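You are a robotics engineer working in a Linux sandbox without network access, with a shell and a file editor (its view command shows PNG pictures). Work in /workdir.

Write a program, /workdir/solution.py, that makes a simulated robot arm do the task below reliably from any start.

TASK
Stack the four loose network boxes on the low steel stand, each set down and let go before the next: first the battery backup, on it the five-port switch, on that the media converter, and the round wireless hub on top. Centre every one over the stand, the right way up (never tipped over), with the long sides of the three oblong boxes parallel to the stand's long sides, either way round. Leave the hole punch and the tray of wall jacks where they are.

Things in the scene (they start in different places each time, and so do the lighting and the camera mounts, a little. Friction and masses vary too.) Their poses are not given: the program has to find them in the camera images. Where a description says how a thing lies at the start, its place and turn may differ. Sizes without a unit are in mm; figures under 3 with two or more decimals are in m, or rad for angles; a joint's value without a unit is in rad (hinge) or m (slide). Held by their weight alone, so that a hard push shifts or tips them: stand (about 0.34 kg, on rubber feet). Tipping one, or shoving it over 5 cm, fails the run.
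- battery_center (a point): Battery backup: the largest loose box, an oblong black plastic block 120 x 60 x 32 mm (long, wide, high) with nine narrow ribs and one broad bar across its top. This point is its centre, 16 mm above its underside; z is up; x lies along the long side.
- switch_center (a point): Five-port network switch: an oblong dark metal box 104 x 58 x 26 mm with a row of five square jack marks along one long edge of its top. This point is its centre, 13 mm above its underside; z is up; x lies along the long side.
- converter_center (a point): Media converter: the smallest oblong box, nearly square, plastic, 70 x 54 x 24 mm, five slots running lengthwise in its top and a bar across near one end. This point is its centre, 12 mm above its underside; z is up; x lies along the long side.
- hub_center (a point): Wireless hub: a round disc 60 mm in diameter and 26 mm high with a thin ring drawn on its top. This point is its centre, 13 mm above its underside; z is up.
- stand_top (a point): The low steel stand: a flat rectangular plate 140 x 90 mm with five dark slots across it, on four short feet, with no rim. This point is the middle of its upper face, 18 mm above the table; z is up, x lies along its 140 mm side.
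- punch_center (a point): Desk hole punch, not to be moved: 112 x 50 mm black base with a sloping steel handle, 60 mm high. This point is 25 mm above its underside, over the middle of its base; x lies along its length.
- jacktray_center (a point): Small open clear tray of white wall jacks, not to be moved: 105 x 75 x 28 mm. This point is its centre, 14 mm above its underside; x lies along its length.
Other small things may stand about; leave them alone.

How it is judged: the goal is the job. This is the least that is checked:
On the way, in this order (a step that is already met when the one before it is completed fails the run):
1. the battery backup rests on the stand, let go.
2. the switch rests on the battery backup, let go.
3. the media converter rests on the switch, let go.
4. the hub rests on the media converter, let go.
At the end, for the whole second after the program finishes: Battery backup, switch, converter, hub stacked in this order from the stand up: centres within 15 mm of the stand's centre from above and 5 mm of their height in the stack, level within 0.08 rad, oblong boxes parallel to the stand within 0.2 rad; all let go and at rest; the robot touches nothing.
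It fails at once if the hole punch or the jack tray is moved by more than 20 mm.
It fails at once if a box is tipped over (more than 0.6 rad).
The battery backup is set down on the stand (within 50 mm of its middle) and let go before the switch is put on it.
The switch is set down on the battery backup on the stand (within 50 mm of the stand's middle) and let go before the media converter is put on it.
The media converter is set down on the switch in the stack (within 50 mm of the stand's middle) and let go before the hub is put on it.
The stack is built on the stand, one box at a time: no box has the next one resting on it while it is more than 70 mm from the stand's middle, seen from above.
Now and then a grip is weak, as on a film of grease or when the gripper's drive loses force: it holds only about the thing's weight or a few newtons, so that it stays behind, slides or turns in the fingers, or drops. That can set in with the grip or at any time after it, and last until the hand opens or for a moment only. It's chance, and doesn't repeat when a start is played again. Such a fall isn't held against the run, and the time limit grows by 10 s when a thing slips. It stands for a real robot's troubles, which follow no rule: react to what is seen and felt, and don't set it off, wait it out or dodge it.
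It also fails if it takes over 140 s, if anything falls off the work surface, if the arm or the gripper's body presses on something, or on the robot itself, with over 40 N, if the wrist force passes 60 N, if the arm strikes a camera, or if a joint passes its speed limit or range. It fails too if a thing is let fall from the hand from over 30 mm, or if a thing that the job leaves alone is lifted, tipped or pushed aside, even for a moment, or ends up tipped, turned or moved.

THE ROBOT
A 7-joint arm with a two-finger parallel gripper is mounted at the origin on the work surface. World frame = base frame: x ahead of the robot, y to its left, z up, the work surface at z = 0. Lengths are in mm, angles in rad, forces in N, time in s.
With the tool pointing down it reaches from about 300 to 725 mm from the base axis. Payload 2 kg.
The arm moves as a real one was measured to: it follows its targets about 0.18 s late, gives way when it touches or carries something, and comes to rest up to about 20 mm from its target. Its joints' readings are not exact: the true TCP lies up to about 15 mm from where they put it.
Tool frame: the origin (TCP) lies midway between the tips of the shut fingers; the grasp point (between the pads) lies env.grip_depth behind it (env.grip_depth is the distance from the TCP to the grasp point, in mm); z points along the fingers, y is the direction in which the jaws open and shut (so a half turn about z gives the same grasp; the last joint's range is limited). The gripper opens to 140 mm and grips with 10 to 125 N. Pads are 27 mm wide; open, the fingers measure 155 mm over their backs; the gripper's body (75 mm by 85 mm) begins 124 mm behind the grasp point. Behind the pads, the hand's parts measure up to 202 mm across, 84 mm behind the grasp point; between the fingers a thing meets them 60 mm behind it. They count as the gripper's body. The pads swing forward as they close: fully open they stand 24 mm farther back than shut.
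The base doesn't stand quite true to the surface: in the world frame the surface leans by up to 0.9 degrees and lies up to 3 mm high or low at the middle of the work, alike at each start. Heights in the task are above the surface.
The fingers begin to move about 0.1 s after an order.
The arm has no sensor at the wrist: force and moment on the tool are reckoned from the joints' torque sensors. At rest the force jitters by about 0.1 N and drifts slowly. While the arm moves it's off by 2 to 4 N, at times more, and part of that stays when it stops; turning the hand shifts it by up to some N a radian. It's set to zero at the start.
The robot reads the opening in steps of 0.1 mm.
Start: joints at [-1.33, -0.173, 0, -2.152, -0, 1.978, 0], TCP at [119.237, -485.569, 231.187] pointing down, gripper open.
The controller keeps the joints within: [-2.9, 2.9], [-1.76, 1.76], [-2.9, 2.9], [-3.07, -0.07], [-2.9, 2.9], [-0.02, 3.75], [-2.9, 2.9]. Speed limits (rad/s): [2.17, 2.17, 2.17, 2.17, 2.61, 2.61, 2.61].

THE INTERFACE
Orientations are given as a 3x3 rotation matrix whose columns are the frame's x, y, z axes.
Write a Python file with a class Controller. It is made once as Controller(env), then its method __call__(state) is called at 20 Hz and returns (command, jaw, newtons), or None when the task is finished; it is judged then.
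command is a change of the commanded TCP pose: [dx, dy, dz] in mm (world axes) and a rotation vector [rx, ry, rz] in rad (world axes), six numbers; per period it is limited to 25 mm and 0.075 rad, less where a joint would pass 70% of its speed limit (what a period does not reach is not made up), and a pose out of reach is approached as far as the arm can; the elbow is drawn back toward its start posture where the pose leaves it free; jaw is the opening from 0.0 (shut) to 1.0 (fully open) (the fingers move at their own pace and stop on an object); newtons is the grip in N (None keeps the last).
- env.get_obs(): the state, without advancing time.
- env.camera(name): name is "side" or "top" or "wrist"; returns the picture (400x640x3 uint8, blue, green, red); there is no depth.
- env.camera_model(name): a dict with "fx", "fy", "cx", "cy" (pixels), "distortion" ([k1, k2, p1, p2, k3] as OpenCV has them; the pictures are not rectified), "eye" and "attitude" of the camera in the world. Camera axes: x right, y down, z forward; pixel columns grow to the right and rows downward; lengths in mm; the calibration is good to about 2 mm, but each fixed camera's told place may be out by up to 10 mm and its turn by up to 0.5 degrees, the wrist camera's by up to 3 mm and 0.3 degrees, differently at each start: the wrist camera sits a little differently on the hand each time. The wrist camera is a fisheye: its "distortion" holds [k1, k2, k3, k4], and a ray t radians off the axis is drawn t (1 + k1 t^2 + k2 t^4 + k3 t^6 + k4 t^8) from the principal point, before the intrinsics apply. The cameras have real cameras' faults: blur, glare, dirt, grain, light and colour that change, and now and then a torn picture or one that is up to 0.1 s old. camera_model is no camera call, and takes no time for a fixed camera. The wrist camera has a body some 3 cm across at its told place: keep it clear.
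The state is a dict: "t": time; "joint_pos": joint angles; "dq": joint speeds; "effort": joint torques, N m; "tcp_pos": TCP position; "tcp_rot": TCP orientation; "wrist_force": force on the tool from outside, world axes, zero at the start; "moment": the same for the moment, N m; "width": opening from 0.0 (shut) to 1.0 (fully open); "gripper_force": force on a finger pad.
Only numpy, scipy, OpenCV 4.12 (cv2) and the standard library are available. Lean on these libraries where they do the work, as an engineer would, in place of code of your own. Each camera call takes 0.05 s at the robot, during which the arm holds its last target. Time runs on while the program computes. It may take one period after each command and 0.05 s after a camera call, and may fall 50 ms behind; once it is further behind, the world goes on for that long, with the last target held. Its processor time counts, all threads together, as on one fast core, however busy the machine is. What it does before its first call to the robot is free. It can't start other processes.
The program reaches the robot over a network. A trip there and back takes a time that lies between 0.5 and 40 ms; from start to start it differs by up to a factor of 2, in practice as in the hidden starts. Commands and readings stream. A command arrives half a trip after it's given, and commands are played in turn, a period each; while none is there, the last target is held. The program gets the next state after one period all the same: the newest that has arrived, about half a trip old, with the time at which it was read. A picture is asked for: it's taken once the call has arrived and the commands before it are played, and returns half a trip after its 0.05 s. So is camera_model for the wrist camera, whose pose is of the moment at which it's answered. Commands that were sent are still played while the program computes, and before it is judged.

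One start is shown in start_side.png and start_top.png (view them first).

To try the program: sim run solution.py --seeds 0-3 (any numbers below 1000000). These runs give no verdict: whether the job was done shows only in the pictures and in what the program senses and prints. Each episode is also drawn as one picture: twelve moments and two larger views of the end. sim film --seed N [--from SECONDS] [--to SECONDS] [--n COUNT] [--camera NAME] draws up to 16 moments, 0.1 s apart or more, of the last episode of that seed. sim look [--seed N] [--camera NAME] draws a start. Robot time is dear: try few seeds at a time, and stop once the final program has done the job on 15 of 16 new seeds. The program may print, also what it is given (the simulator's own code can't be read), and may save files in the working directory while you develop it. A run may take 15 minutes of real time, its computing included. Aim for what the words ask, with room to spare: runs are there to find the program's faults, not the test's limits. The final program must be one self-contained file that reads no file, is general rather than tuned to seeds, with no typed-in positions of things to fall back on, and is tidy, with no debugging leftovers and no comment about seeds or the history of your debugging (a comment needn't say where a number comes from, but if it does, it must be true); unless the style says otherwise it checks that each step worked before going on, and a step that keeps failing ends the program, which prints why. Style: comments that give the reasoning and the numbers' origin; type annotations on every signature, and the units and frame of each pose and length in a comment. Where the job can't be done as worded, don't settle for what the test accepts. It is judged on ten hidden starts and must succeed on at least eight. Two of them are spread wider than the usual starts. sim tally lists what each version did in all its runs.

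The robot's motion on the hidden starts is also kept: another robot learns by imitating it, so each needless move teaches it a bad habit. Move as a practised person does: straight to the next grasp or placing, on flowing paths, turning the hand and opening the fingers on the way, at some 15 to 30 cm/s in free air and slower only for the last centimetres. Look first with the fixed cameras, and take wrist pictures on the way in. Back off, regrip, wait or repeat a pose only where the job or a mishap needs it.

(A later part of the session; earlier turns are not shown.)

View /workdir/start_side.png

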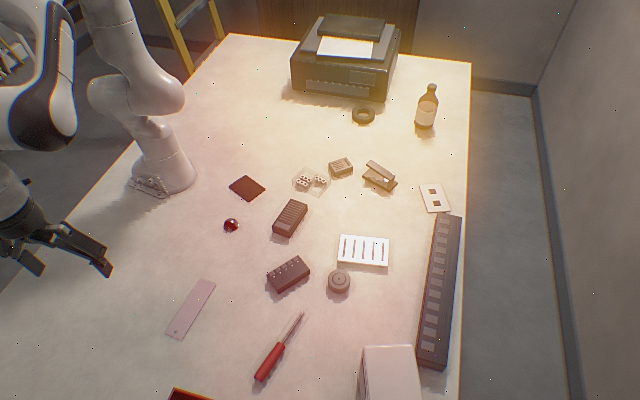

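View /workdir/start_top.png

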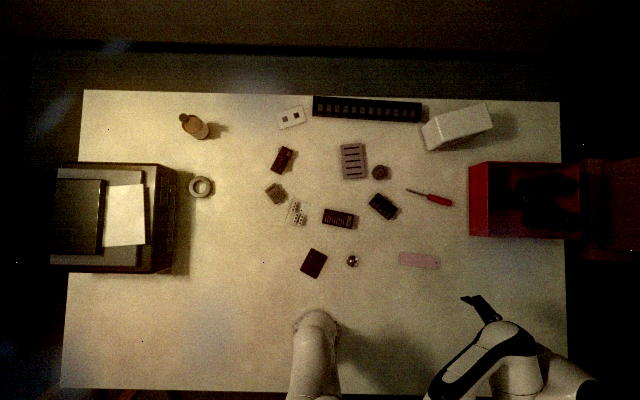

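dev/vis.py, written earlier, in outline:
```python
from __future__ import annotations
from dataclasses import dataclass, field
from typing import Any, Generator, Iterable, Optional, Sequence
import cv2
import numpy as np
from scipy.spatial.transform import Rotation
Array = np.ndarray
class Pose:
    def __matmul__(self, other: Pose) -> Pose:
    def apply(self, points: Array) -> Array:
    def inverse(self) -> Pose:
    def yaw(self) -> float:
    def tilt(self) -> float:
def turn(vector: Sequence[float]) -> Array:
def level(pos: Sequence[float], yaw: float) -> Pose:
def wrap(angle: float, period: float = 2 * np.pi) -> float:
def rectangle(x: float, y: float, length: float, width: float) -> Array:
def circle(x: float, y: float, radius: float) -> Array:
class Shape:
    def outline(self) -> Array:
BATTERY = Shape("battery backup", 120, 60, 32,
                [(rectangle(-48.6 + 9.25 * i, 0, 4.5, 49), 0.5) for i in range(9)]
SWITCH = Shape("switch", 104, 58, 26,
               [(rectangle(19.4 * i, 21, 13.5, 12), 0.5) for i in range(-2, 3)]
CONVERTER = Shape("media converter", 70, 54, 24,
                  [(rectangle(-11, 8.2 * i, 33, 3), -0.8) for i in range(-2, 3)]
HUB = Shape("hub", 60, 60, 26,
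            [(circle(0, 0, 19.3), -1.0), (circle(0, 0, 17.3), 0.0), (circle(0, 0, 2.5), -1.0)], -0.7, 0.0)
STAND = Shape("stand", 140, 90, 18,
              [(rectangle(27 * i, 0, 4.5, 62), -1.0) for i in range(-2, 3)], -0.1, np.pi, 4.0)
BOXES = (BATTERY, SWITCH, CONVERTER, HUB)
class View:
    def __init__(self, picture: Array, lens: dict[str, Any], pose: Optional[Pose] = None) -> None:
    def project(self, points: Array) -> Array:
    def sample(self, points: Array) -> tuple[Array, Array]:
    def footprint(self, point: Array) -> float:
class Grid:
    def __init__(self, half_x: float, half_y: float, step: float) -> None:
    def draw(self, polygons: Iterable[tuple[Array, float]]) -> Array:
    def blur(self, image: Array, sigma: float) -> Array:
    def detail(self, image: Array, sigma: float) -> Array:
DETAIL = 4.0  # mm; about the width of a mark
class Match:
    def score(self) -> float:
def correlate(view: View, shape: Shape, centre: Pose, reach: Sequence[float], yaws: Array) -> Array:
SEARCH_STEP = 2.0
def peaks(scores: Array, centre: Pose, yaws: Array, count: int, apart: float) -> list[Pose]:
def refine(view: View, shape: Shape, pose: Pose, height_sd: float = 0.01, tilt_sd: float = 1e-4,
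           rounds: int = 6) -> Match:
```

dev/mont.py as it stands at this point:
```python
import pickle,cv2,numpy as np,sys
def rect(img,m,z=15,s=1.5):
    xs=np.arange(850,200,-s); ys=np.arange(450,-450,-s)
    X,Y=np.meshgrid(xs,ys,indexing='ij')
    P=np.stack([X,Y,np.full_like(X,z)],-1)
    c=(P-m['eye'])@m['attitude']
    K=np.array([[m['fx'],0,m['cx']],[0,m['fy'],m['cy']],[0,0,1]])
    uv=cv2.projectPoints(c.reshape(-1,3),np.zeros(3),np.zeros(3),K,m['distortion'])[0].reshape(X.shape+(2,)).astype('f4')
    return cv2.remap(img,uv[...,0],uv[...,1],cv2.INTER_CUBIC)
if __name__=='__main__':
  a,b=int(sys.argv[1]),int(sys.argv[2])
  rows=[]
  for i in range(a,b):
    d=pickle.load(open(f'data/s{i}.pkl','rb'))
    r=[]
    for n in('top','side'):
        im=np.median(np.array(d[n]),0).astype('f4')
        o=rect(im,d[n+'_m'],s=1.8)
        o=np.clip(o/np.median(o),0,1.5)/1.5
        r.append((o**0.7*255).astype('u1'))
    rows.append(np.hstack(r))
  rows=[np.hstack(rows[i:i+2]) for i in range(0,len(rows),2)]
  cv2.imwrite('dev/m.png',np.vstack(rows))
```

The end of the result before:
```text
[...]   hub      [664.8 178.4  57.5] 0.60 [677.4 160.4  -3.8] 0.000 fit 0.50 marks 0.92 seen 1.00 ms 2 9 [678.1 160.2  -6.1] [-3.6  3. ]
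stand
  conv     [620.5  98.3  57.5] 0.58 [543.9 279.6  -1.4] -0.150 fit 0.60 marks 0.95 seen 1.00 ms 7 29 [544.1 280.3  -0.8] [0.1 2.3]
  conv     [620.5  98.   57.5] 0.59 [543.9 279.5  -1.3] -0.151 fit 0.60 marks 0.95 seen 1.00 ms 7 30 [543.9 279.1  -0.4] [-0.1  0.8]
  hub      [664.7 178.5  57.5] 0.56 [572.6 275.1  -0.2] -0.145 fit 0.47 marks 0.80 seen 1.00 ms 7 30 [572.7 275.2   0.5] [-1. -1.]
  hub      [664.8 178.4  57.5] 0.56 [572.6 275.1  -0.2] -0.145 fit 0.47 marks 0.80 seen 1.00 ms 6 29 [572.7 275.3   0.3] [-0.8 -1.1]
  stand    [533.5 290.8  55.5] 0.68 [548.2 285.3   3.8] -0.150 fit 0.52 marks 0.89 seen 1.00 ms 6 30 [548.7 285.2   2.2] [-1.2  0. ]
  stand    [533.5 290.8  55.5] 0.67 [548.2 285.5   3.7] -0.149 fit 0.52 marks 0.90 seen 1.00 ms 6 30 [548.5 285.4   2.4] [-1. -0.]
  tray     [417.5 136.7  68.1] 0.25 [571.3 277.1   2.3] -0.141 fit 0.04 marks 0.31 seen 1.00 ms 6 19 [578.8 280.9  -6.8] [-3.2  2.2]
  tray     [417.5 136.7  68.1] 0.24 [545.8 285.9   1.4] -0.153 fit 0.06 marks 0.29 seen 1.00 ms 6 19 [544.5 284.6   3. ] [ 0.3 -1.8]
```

```bash
cd /workdir; cat > dev/t3.py <<'E'
import sys,pickle,time; sys.path.insert(0,'dev')
from vis import *
np.set_printoptions(precision=2,suppress=True,linewidth=200)
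out=[]
for sd in range(20):
    d=pickle.load(open(f'data/s{sd}.pkl','rb')); m=d['wrist_m']; st=d['st']
    T=Pose(st['tcp_pos'],st['tcp_rot']); M=T.inverse()@Pose(m['eye'],m['attitude'])
    print(sd,M.pos,Rotation.from_matrix(M.rot).as_rotvec()*57.3,m['fx'],m['cx'])
    v=View(d['wrist'][0],m,M)
    im=d['wrist'][0][195:295,140:460].astype('f4'); im=np.clip(im/np.percentile(im,90)*200,0,255).astype('u1'); k=3
    im=cv2.resize(im,None,fx=k,fy=k,interpolation=cv2.INTER_CUBIC)
    for s in(1,-1):
        P=np.array([[-13.5,70*s,-70],[-13.5,70*s,-24],[13.5,70*s,-24],[13.5,70*s,-70]])
        px=(v.project(P)-[140,195]+.5)*k-.5
        cv2.polylines(im,[px.round().astype('i4')],False,(0,255,0))
    out.append(im)
cv2.imwrite('dev/m.png',np.vstack([np.hstack(out[i:i+2]) for i in range(0,12,2)]))
E
python3 dev/t3.py
```

View /workdir/dev/m.png

```text
0 [ -71.19  -20.74 -223.68] [ -9.61   9.62 -89.71] 247.03200000000004 319.044
1 [ -71.2   -20.75 -223.7 ] [ -9.61   9.62 -89.71] 247.03200000000004 319.044
2 [ -71.2   -20.73 -223.69] [ -9.61   9.62 -89.71] 247.03200000000004 319.044
3 [ -71.2   -20.74 -223.69] [ -9.61   9.62 -89.71] 247.03200000000004 319.044
4 [ -71.2   -20.74 -223.69] [ -9.61   9.62 -89.71] 247.03200000000004 319.044
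5 [ -71.19  -20.74 -223.69] [ -9.61   9.62 -89.71] 247.03200000000004 319.044
6 [ -71.2   -20.76 -223.69] [ -9.61   9.62 -89.71] 247.03200000000004 319.044
7 [ -71.19  -20.75 -223.71] [ -9.61   9.62 -89.71] 247.03200000000004 319.044
8 [ -71.2   -20.75 -223.68] [ -9.61   9.61 -89.72] 247.03200000000004 319.044
9 [ -71.2   -20.72 -223.66] [ -9.61   9.62 -89.71] 247.03200000000004 319.044
10 [ -71.2   -20.75 -223.69] [ -9.61   9.62 -89.71] 247.03200000000004 319.044
11 [ -71.19  -20.74 -223.71] [ -9.61   9.62 -89.71] 247.03200000000004 319.044
12 [ -71.2   -20.74 -223.69] [ -9.61   9.62 -89.72] 247.03200000000004 319.044
13 [ -71.2   -20.73 -223.68] [ -9.61   9.62 -89.71] 247.03200000000004 319.044
14 [ -71.2   -20.77 -223.69] [ -9.61   9.62 -89.72] 247.03200000000004 319.044
15 [ -71.2   -20.76 -223.69] [ -9.61   9.62 -89.71] 247.03200000000004 319.044
16 [ -71.2   -20.73 -223.71] [ -9.61   9.62 -89.71] 247.03200000000004 319.044
17 [ -71.21  -20.75 -223.68] [ -9.61   9.61 -89.71] 247.03200000000004 319.044
18 [ -71.19  -20.74 -223.7 ] [ -9.61   9.62 -89.71] 247.03200000000004 319.044
19 [ -71.2   -20.75 -223.68] [ -9.61   9.62 -89.71] 247.03200000000004 319.044
```

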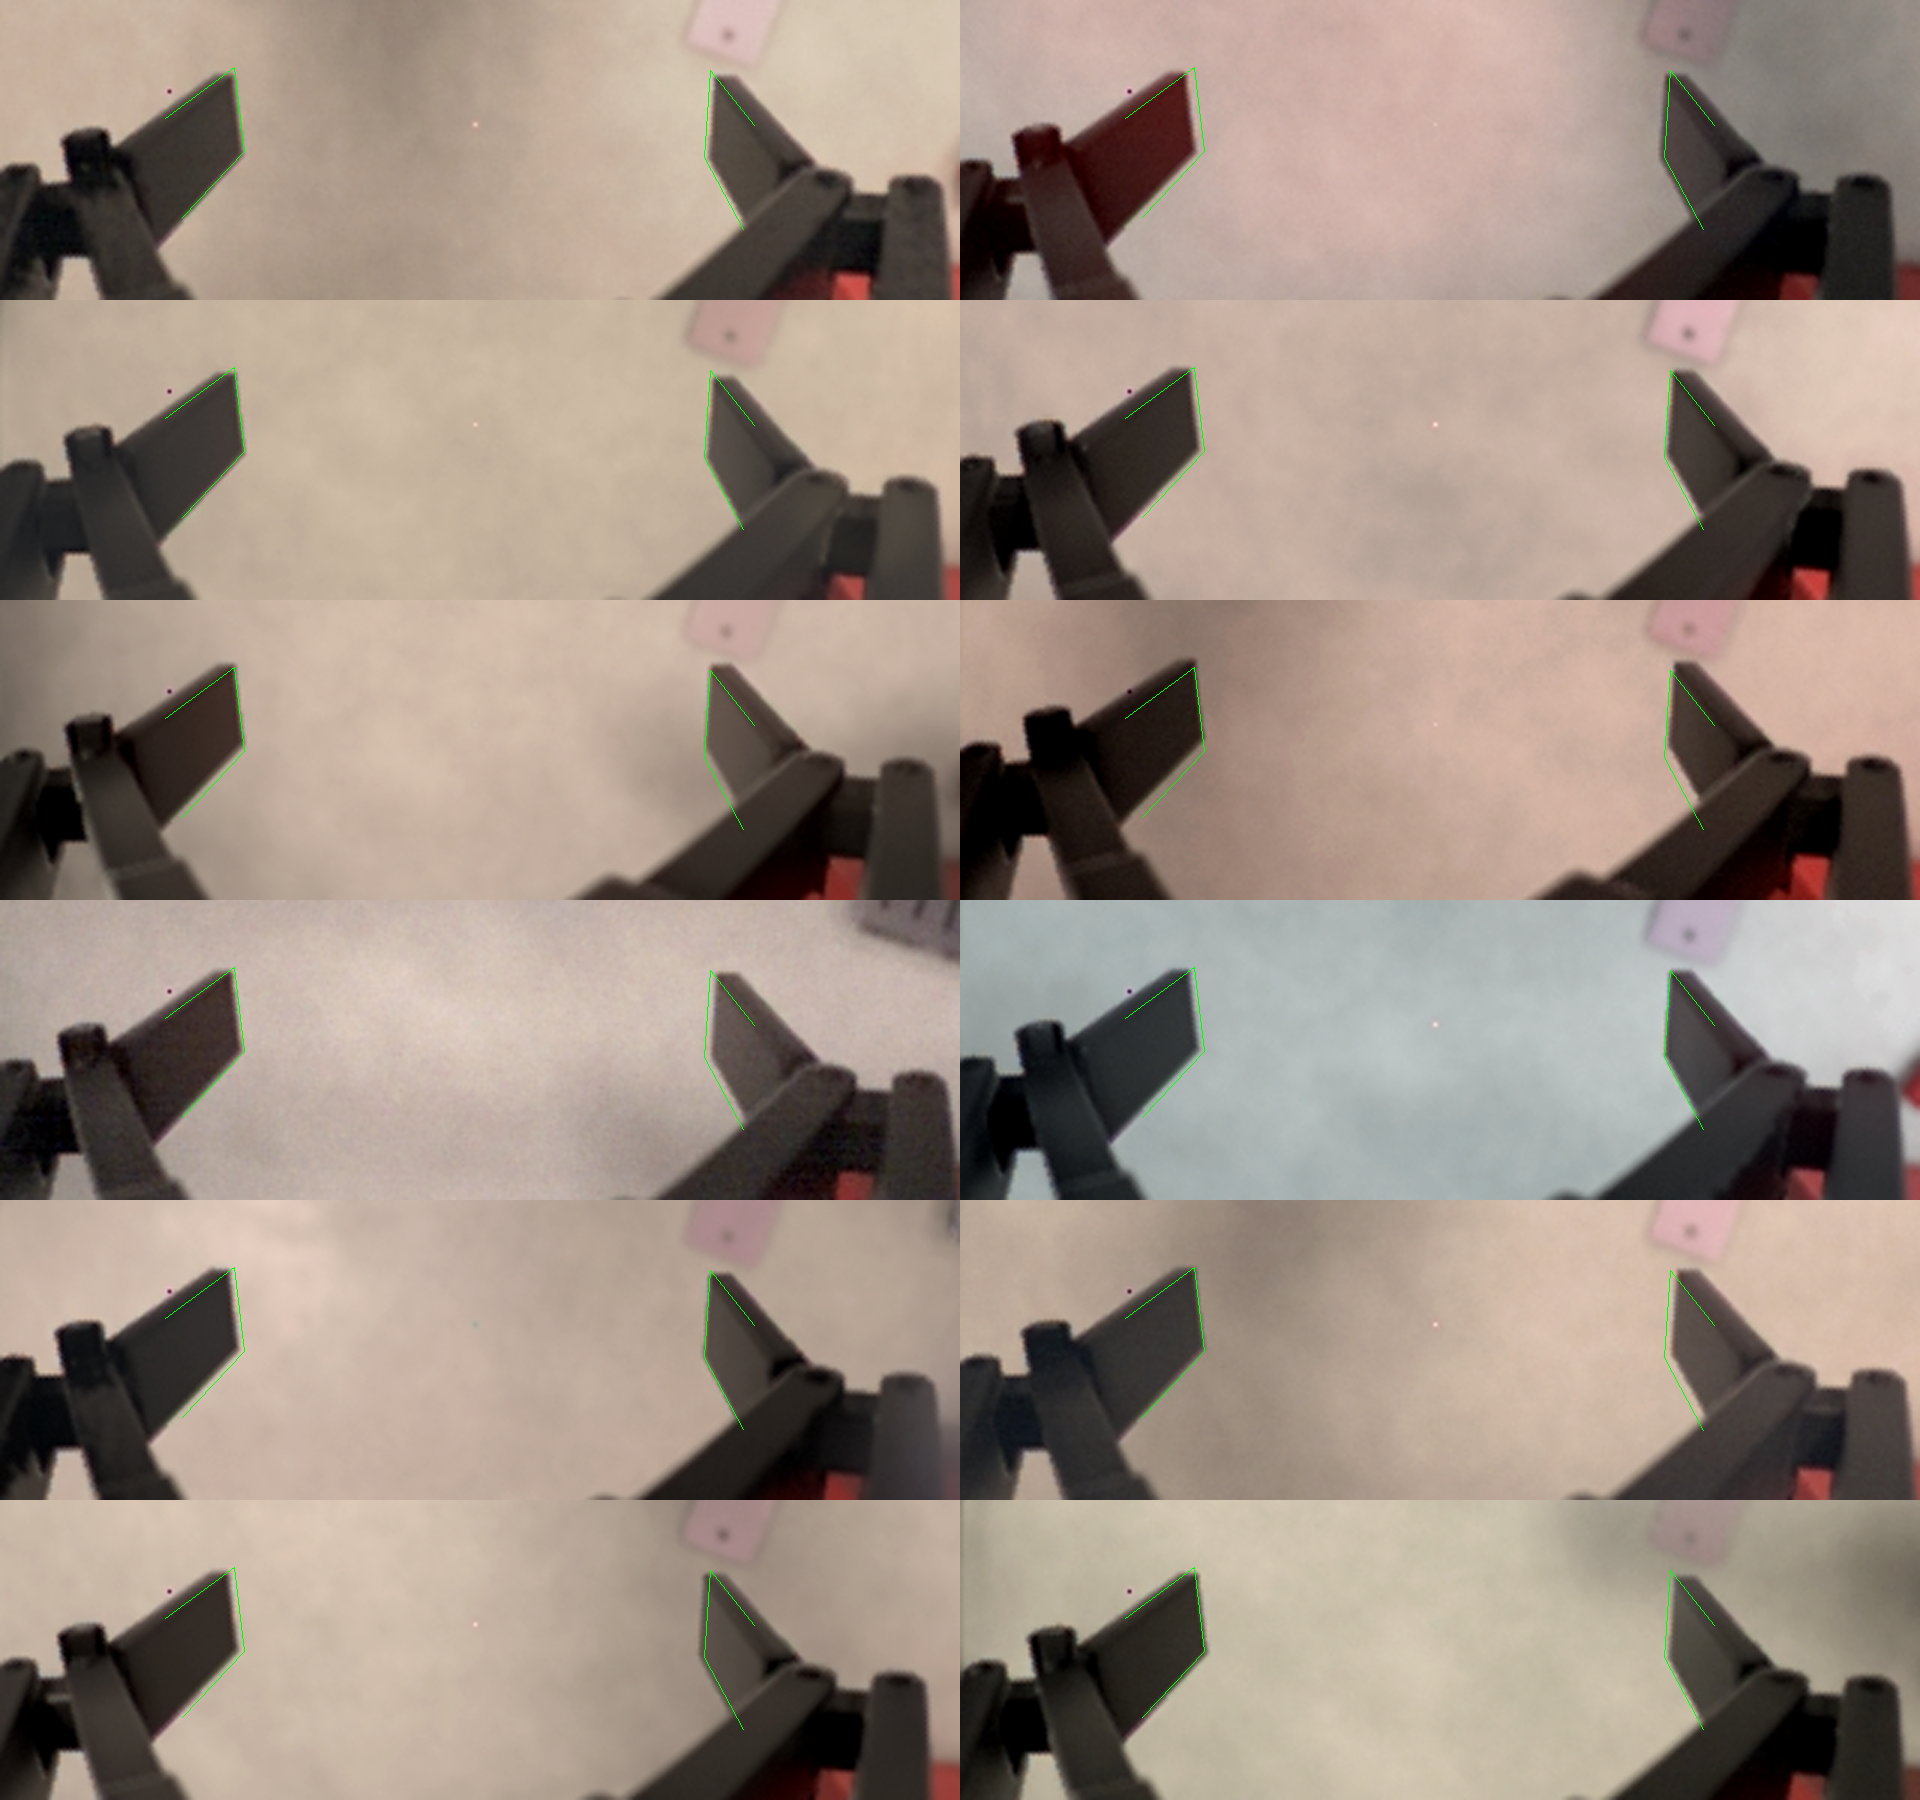

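```bash
cd /workdir; cat > dev/t4.py <<'E'
import sys,pickle,time; sys.path.insert(0,'dev')
from vis import *
from mont import rect
np.set_printoptions(precision=1,suppress=True,linewidth=200)
out=[]
def yawset(sh,step=np.pi/18): return np.arange(0,max(sh.yaw_period,.01)-1e-6,step)
def near(v,sh,p,reach,n=1):
    yaws=np.array([-.09,0,.09]) if sh.yaw_period else np.zeros(1)
    S=correlate(v,sh,p,(reach,reach),yaws)
    return max((refine(v,sh,q,rounds=4) for q in peaks(S,p,yaws,n,6)),key=lambda m:m.score)
for sd in range(20):
    d=pickle.load(open(f'data/s{sd}.pkl','rb'))
    V=[View(np.median(d[n],0),d[n+'_m']) for n in('top','side')]
    t=time.process_time(); s=f'{sd:2d} '
    im=rect(d['side'][0],d['side_m'],25,1.8)
    for sh in (STAND,)+BOXES:
        yaws=yawset(sh)
        c=level([530,0,sh.height],0)
        S=[correlate(v,sh,c,(260,520),yaws) for v in V]
        if sh is STAND:
            D=[np.array([cv2.dilate(a,np.ones((31,31))) for a in x]) for x in S]
            p=peaks(D[0]+S[1]+D[1],c,yaws,1,50)[0]
            ms=[near(v,sh,p,40,3) for v in V]
            off=ms[1].pose.pos-ms[0].pose.pos
            s+=f'{off[:2]} %.2f %.2f'%(ms[0].score,ms[1].score)
            V[0].pose.pos+=off; best=ms[1].pose
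        else:
            D=[np.array([cv2.dilate(a,np.ones((7,7))) for a in x]) for x in S]
            T=D[0]+D[1]+.01*(S[0]+S[1])
            C=[]
            for k,p in enumerate(peaks(T,c,yaws,4,40)):
                ms=[near(v,sh,p,10) for v in V]
                C.append((ms[0].score+ms[1].score,k,ms))
            C.sort(key=lambda c:-c[0]); best=C[0][2][1].pose
            s+='\n     '+sh.name[:3]+' '.join(' #%d %.2f(%.2f %.2f|%.2f %.2f)'%(k,a,m[0].fit,m[0].marks,m[1].fit,m[1].marks) for a,k,m in C[:2])+str((C[0][2][1].pose.pos-C[0][2][0].pose.pos)[:2])
        P=best.apply(np.c_[sh.outline,0*sh.outline[:,0]])
        px=np.c_[(450-P[:,1])/1.8,(850-P[:,0])/1.8].astype('i4')
        cv2.polylines(im,[px],True,(0,255,0)); cv2.putText(im,sh.name[:3],tuple(map(int,px.mean(0))),0,.5,(0,0,255),2)
    print(s,'%.2f'%(time.process_time()-t)); out.append(im)
cv2.imwrite('dev/m.png',np.vstack([np.hstack(out[i:i+4]) for i in range(0,20,4)]))
E
OMP_NUM_THREADS=1 python3 dev/t4.py
```

```text
 0 [-10.2  -1.3] 1.49 1.48
     bat #0 1.60(0.53 0.65|0.17 0.25)  #1 0.82(0.18 0.18|0.07 0.39)[ 3.5 -3.8]
     swi #2 1.42(0.43 0.66|0.19 0.13)  #3 0.81(0.36 0.04|0.25 0.15)[-7.  -4.8]
     med #2 1.29(0.31 0.49|0.09 0.39)  #1 0.86(0.17 0.32|0.07 0.29)[ 3.1 -7.2]
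     hub #0 2.30(0.33 0.65|0.54 0.78)  #1 0.32(0.08 0.12|0.02 0.11)[1.4 0.3] 2.22
 1 [ 10.8 -27.5] 1.27 1.33
     bat #0 2.58(0.64 0.84|0.38 0.71)  #2 1.15(0.22 0.28|0.13 0.53)[-0.7  4.7]
     swi #0 2.34(0.48 0.68|0.43 0.76)  #1 1.26(0.14 0.49|0.12 0.51)[0.6 1.9]
     med #0 2.23(0.37 0.75|0.35 0.77)  #3 0.94(0.16 0.34|0.10 0.34)[0.5 2.3]
     hub #0 2.14(0.45 0.81|0.33 0.56)  #2 0.45(0.07 0.23|0.02 0.12)[1.2 0.9] 2.18
 2 [-0.1  2.2] 1.43 1.27
     bat #0 1.88(0.43 0.54|0.29 0.61)  #2 0.77(0.25 0.02|0.31 0.20)[-0.8 -4.1]
     swi #0 1.69(0.35 0.60|0.33 0.41)  #2 0.64(0.37 0.03|0.22 0.03)[ 0.6 -1.1]
     med #0 2.12(0.38 0.45|0.44 0.85)  #2 0.75(0.15 0.18|0.09 0.34)[2.5 2.9]
     hub #0 2.54(0.50 0.88|0.45 0.71)  #1 0.58(0.24 -0.00|0.03 0.31)[-0.9 -2.1] 2.10
 3 [ 5.5 -1.2] 1.52 1.16
     bat #0 2.55(0.59 0.86|0.33 0.77)  #2 1.34(0.20 0.37|0.22 0.55)[-1.8  4.8]
     swi #0 2.52(0.53 0.79|0.45 0.75)  #2 1.44(0.24 0.61|0.21 0.39)[-1.1  8. ]
     med #3 1.16(0.29 0.38|0.21 0.28)  #2 0.88(0.28 0.19|0.21 0.20)[-5.5 10.2]
     hub #0 2.11(0.45 0.71|0.35 0.60)  #1 0.86(0.29 0.32|0.09 0.16)[ 3.2 -5.1] 1.96
 4 [ 1.2 -5.7] 1.61 1.35
     bat #0 2.09(0.54 0.65|0.23 0.67)  #2 1.01(0.21 0.34|0.07 0.39)[-1.7  0.7]
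     swi #0 2.24(0.60 0.71|0.38 0.55)  #2 1.15(0.15 0.44|0.13 0.43)[ 4.4 -1.9]
     med #0 2.25(0.39 0.77|0.34 0.74)  #1 0.73(0.25 0.18|0.12 0.19)[ 4.4 -1.2]
     hub #0 1.72(0.52 0.51|0.30 0.40)  #1 0.64(0.20 0.23|0.02 0.18)[-1.7  1.2] 1.96
 5 [2.1 1.1] 1.51 1.53
     bat #0 1.78(0.45 0.74|0.20 0.40)  #2 0.54(0.08 0.19|0.11 0.16)[ 0.5 -3.9]
     swi #0 1.59(0.57 0.73|0.19 0.10)  #3 0.89(0.24 0.61|0.08 -0.04)[-4.7  8.8]
     med #0 2.56(0.44 0.85|0.45 0.80)  #2 1.13(0.28 0.29|0.12 0.44)[-1.1 -2.2]
     hub #0 2.48(0.37 0.75|0.55 0.81)  #3 0.31(0.16 0.12|0.02 0.01)[-2.6 -2.2] 1.97
 6 [ 5.2 14. ] 1.52 1.64
     bat #0 1.36(0.30 0.50|0.19 0.37)  #1 0.98(0.37 0.16|0.32 0.13)[ 7.3 -6.4]
     swi #0 2.40(0.55 0.66|0.47 0.72)  #1 1.28(0.16 0.39|0.21 0.51)[ 2.1 -4.8]
     med #0 1.78(0.48 0.12|0.40 0.79)  #3 0.71(0.18 0.53|0.08 -0.08)[ 1.3 -4.3]
     hub #0 1.76(0.57 -0.04|0.45 0.78)  #2 0.34(0.15 -0.05|0.03 0.20)[ 1.6 -5.2] 1.92
 7 [-2.4  1. ] 1.47 1.44
     bat #0 2.39(0.50 0.76|0.34 0.79)  #2 1.09(0.20 0.32|0.12 0.45)[ 1.9 -0.7]
     swi #0 2.36(0.46 0.69|0.49 0.72)  #3 1.34(0.16 0.51|0.20 0.47)[-1.3  1.7]
     med #0 2.30(0.41 0.83|0.34 0.72)  #1 1.22(0.24 0.45|0.19 0.33)[-0.8  0.7]
     hub #0 2.45(0.49 0.84|0.43 0.68)  #3 0.46(0.19 0.23|0.04 -0.01)[-1.7  2.7] 2.60
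 8 [-2.3 -3.1] 1.53 1.56
     bat #0 1.72(0.28 0.12|0.50 0.81)  #3 0.94(0.11 0.09|0.25 0.48)[ 3.1 -4.3]
     swi #3 1.24(0.07 0.05|0.45 0.66)  #0 0.64(0.30 0.06|0.25 0.03)[ 7.2 11.6]
     med #2 1.52(0.09 0.41|0.33 0.69)  #1 1.03(0.29 -0.05|0.26 0.53)[5.3 6.3]
     hub #0 1.45(0.08 0.15|0.45 0.77)  #1 0.56(0.05 0.11|0.11 0.29)[-10.8   4.1] 3.00
 9 [-13.1  -1.9] 1.47 1.56
     bat #0 1.09(0.28 0.38|0.23 0.19)  #3 0.60(0.12 0.23|0.10 0.16)[-6.1  2. ]
     swi #2 1.30(0.39 0.61|0.12 0.19)  #1 0.95(0.41 0.16|0.25 0.13)[ 0.5 12.5]
     med #0 2.15(0.22 0.53|0.51 0.89)  #3 1.25(0.27 0.64|0.15 0.19)[ 3.5 -4.3]
     hub #0 2.35(0.39 0.76|0.48 0.73)  #1 0.30(-0.00 -0.04|0.05 0.29)[-5.3 -0.6] 1.95
10 [-3.8 11.4] 1.51 1.56
     bat #0 2.36(0.41 0.65|0.45 0.85)  #1 1.02(0.12 0.21|0.18 0.51)[1.4 0. ]
     swi #0 1.83(0.57 0.81|0.13 0.31)  #2 0.52(0.15 0.15|0.08 0.14)[-6.1  2.8]
     med #0 2.27(0.31 0.76|0.43 0.76)  #2 0.64(0.21 -0.01|0.16 0.28)[-1.8  3.8]
     hub #0 2.46(0.34 0.72|0.56 0.84)  #3 0.50(0.08 0.24|0.01 0.17)[0.2 1.5] 1.98
11 [12.2  2.5] 1.57 1.49
     bat #0 2.71(0.60 0.84|0.40 0.87)  #2 1.19(0.21 0.26|0.19 0.53)[-0.5 -2.5]
     swi #0 2.28(0.64 0.77|0.37 0.50)  #2 1.16(0.20 0.51|0.08 0.37)[-2.3  0.8]
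     med #1 1.15(0.26 0.58|0.20 0.11)  #0 0.84(0.33 -0.06|0.23 0.34)[-5.2  2. ]
     hub #0 2.54(0.52 0.74|0.52 0.76)  #1 0.41(0.07 0.15|0.01 0.17)[ 1.4 -3.1] 1.94
12 [-12.5  -4.8] 1.47 1.46
     bat #0 2.44(0.43 0.74|0.42 0.85)  #1 0.72(0.21 0.14|0.19 0.19)[ 8.9 -0.5]
     swi #0 2.40(0.56 0.85|0.35 0.63)  #2 1.55(0.29 0.69|0.12 0.46)[-0.4 -1.8]
     med #0 2.41(0.38 0.84|0.41 0.78)  #2 1.01(0.26 0.13|0.27 0.35)[3.1 1.1]
     hub #0 2.13(0.31 0.70|0.42 0.69)  #2 0.36(0.07 0.09|0.07 0.13)[2.9 1.2] 2.07
13 [-14.6  -4.7] 1.57 1.60
     bat #0 1.39(0.38 0.40|0.22 0.39)  #1 0.47(0.09 0.20|0.08 0.11)[ 0.6 -2.6]
     swi #3 1.36(0.39 0.61|0.10 0.24)  #2 0.77(0.16 0.22|0.15 0.24)[-4.3  8.9]
     med #0 2.04(0.31 0.74|0.41 0.59)  #1 1.33(0.21 0.67|0.14 0.31)[-0.6  1.9]
     hub #0 2.60(0.41 0.81|0.55 0.84)  #3 0.58(0.11 0.25|0.12 0.11)[-1.6  2.2] 1.97
14 [  1.8 -15.3] 1.50 1.61
     bat #0 2.25(0.49 0.73|0.30 0.73)  #1 0.87(0.35 0.09|0.07 0.36)[ 3.1 -2. ]
     swi #0 2.08(0.49 0.68|0.32 0.60)  #1 1.11(0.12 0.53|0.05 0.42)[ 2.8 -6.3]
     med #0 2.15(0.41 0.75|0.31 0.68)  #3 0.83(0.27 -0.06|0.14 0.48)[ 2.6 -7.8]
     hub #0 2.23(0.39 0.74|0.38 0.72)  #2 0.45(0.07 0.09|0.05 0.25)[-0.7 -2.9] 2.06
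15 [-1.6 -4.5] 1.39 1.54
     bat #0 2.51(0.55 0.82|0.35 0.78)  #2 1.13(0.19 0.29|0.13 0.52)[2.2 0.7]
     swi #0 2.12(0.50 0.76|0.36 0.51)  #3 0.84(0.37 0.11|0.26 0.09)[ 1.6 -1.3]
     med #0 2.39(0.45 0.84|0.41 0.68)  #3 0.72(0.39 0.26|0.24 -0.17)[ 0.8 -1. ]
     hub #0 2.40(0.43 0.77|0.46 0.73)  #3 0.58(0.14 0.38|0.03 0.03)[-0.   0.3] 1.94
16 [ 6.9 -8.9] 1.46 1.16
     bat #0 2.04(0.47 0.62|0.31 0.64)  #1 0.73(0.26 -0.03|0.32 0.18)[2.7 8.8]
     swi #0 2.22(0.57 0.77|0.35 0.54)  #2 1.45(0.28 0.61|0.11 0.46)[4.2 4.7]
     med #2 0.98(0.12 0.37|0.14 0.35)  #3 0.91(0.35 0.12|0.18 0.25)[ 1.6 -7.8]
     hub #0 2.49(0.41 0.82|0.45 0.80)  #2 0.40(0.19 0.10|0.08 0.02)[2.6 7. ] 2.56
17 [  4.9 -15. ] 1.50 1.51
     bat #0 2.63(0.58 0.77|0.49 0.79)  #3 1.24(0.28 0.42|0.12 0.42)[1.6 1.1]
     swi #0 2.24(0.55 0.68|0.41 0.61)  #2 1.37(0.22 0.56|0.11 0.48)[ 1.3 -0.8]
     med #3 1.54(0.38 0.48|0.32 0.36)  #0 1.52(0.41 0.81|0.23 0.06)[-1.5  4. ]
     hub #0 2.24(0.36 0.71|0.47 0.70)  #3 0.35(0.11 0.02|0.05 0.18)[0.5 2.7] 2.28
18 [-3.1  7.3] 1.38 1.44
     bat #0 2.43(0.48 0.82|0.32 0.81)  #1 1.25(0.18 0.36|0.15 0.57)[-2.   2.1]
     swi #0 2.49(0.57 0.73|0.51 0.69)  #1 1.41(0.19 0.56|0.16 0.51)[-0.3 -5.6]
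     med #0 2.47(0.38 0.81|0.43 0.85)  #3 1.82(0.22 0.69|0.19 0.71)[ 1.1 -0.9]
     hub #0 2.33(0.34 0.74|0.46 0.79)  #1 0.63(0.22 0.01|0.12 0.28)[ 0.8 -2. ] 1.86
19 [ -1.8 -12.8] 1.55 1.42
     bat #0 2.28(0.39 0.57|0.46 0.86)  #3 0.74(0.23 0.32|0.20 -0.02)[ 0.4 -3.7]
     swi #0 1.75(0.45 0.35|0.31 0.63)  #1 0.52(0.11 0.19|0.05 0.17)[-0.8  5.3]
     med #0 2.68(0.49 0.86|0.47 0.87)  #2 0.85(0.24 0.30|0.17 0.13)[-1.3  1.2]
     hub #0 2.44(0.45 0.76|0.49 0.75)  #1 0.53(0.07 0.13|0.04 0.29)[-1.   0.3] 1.92
```

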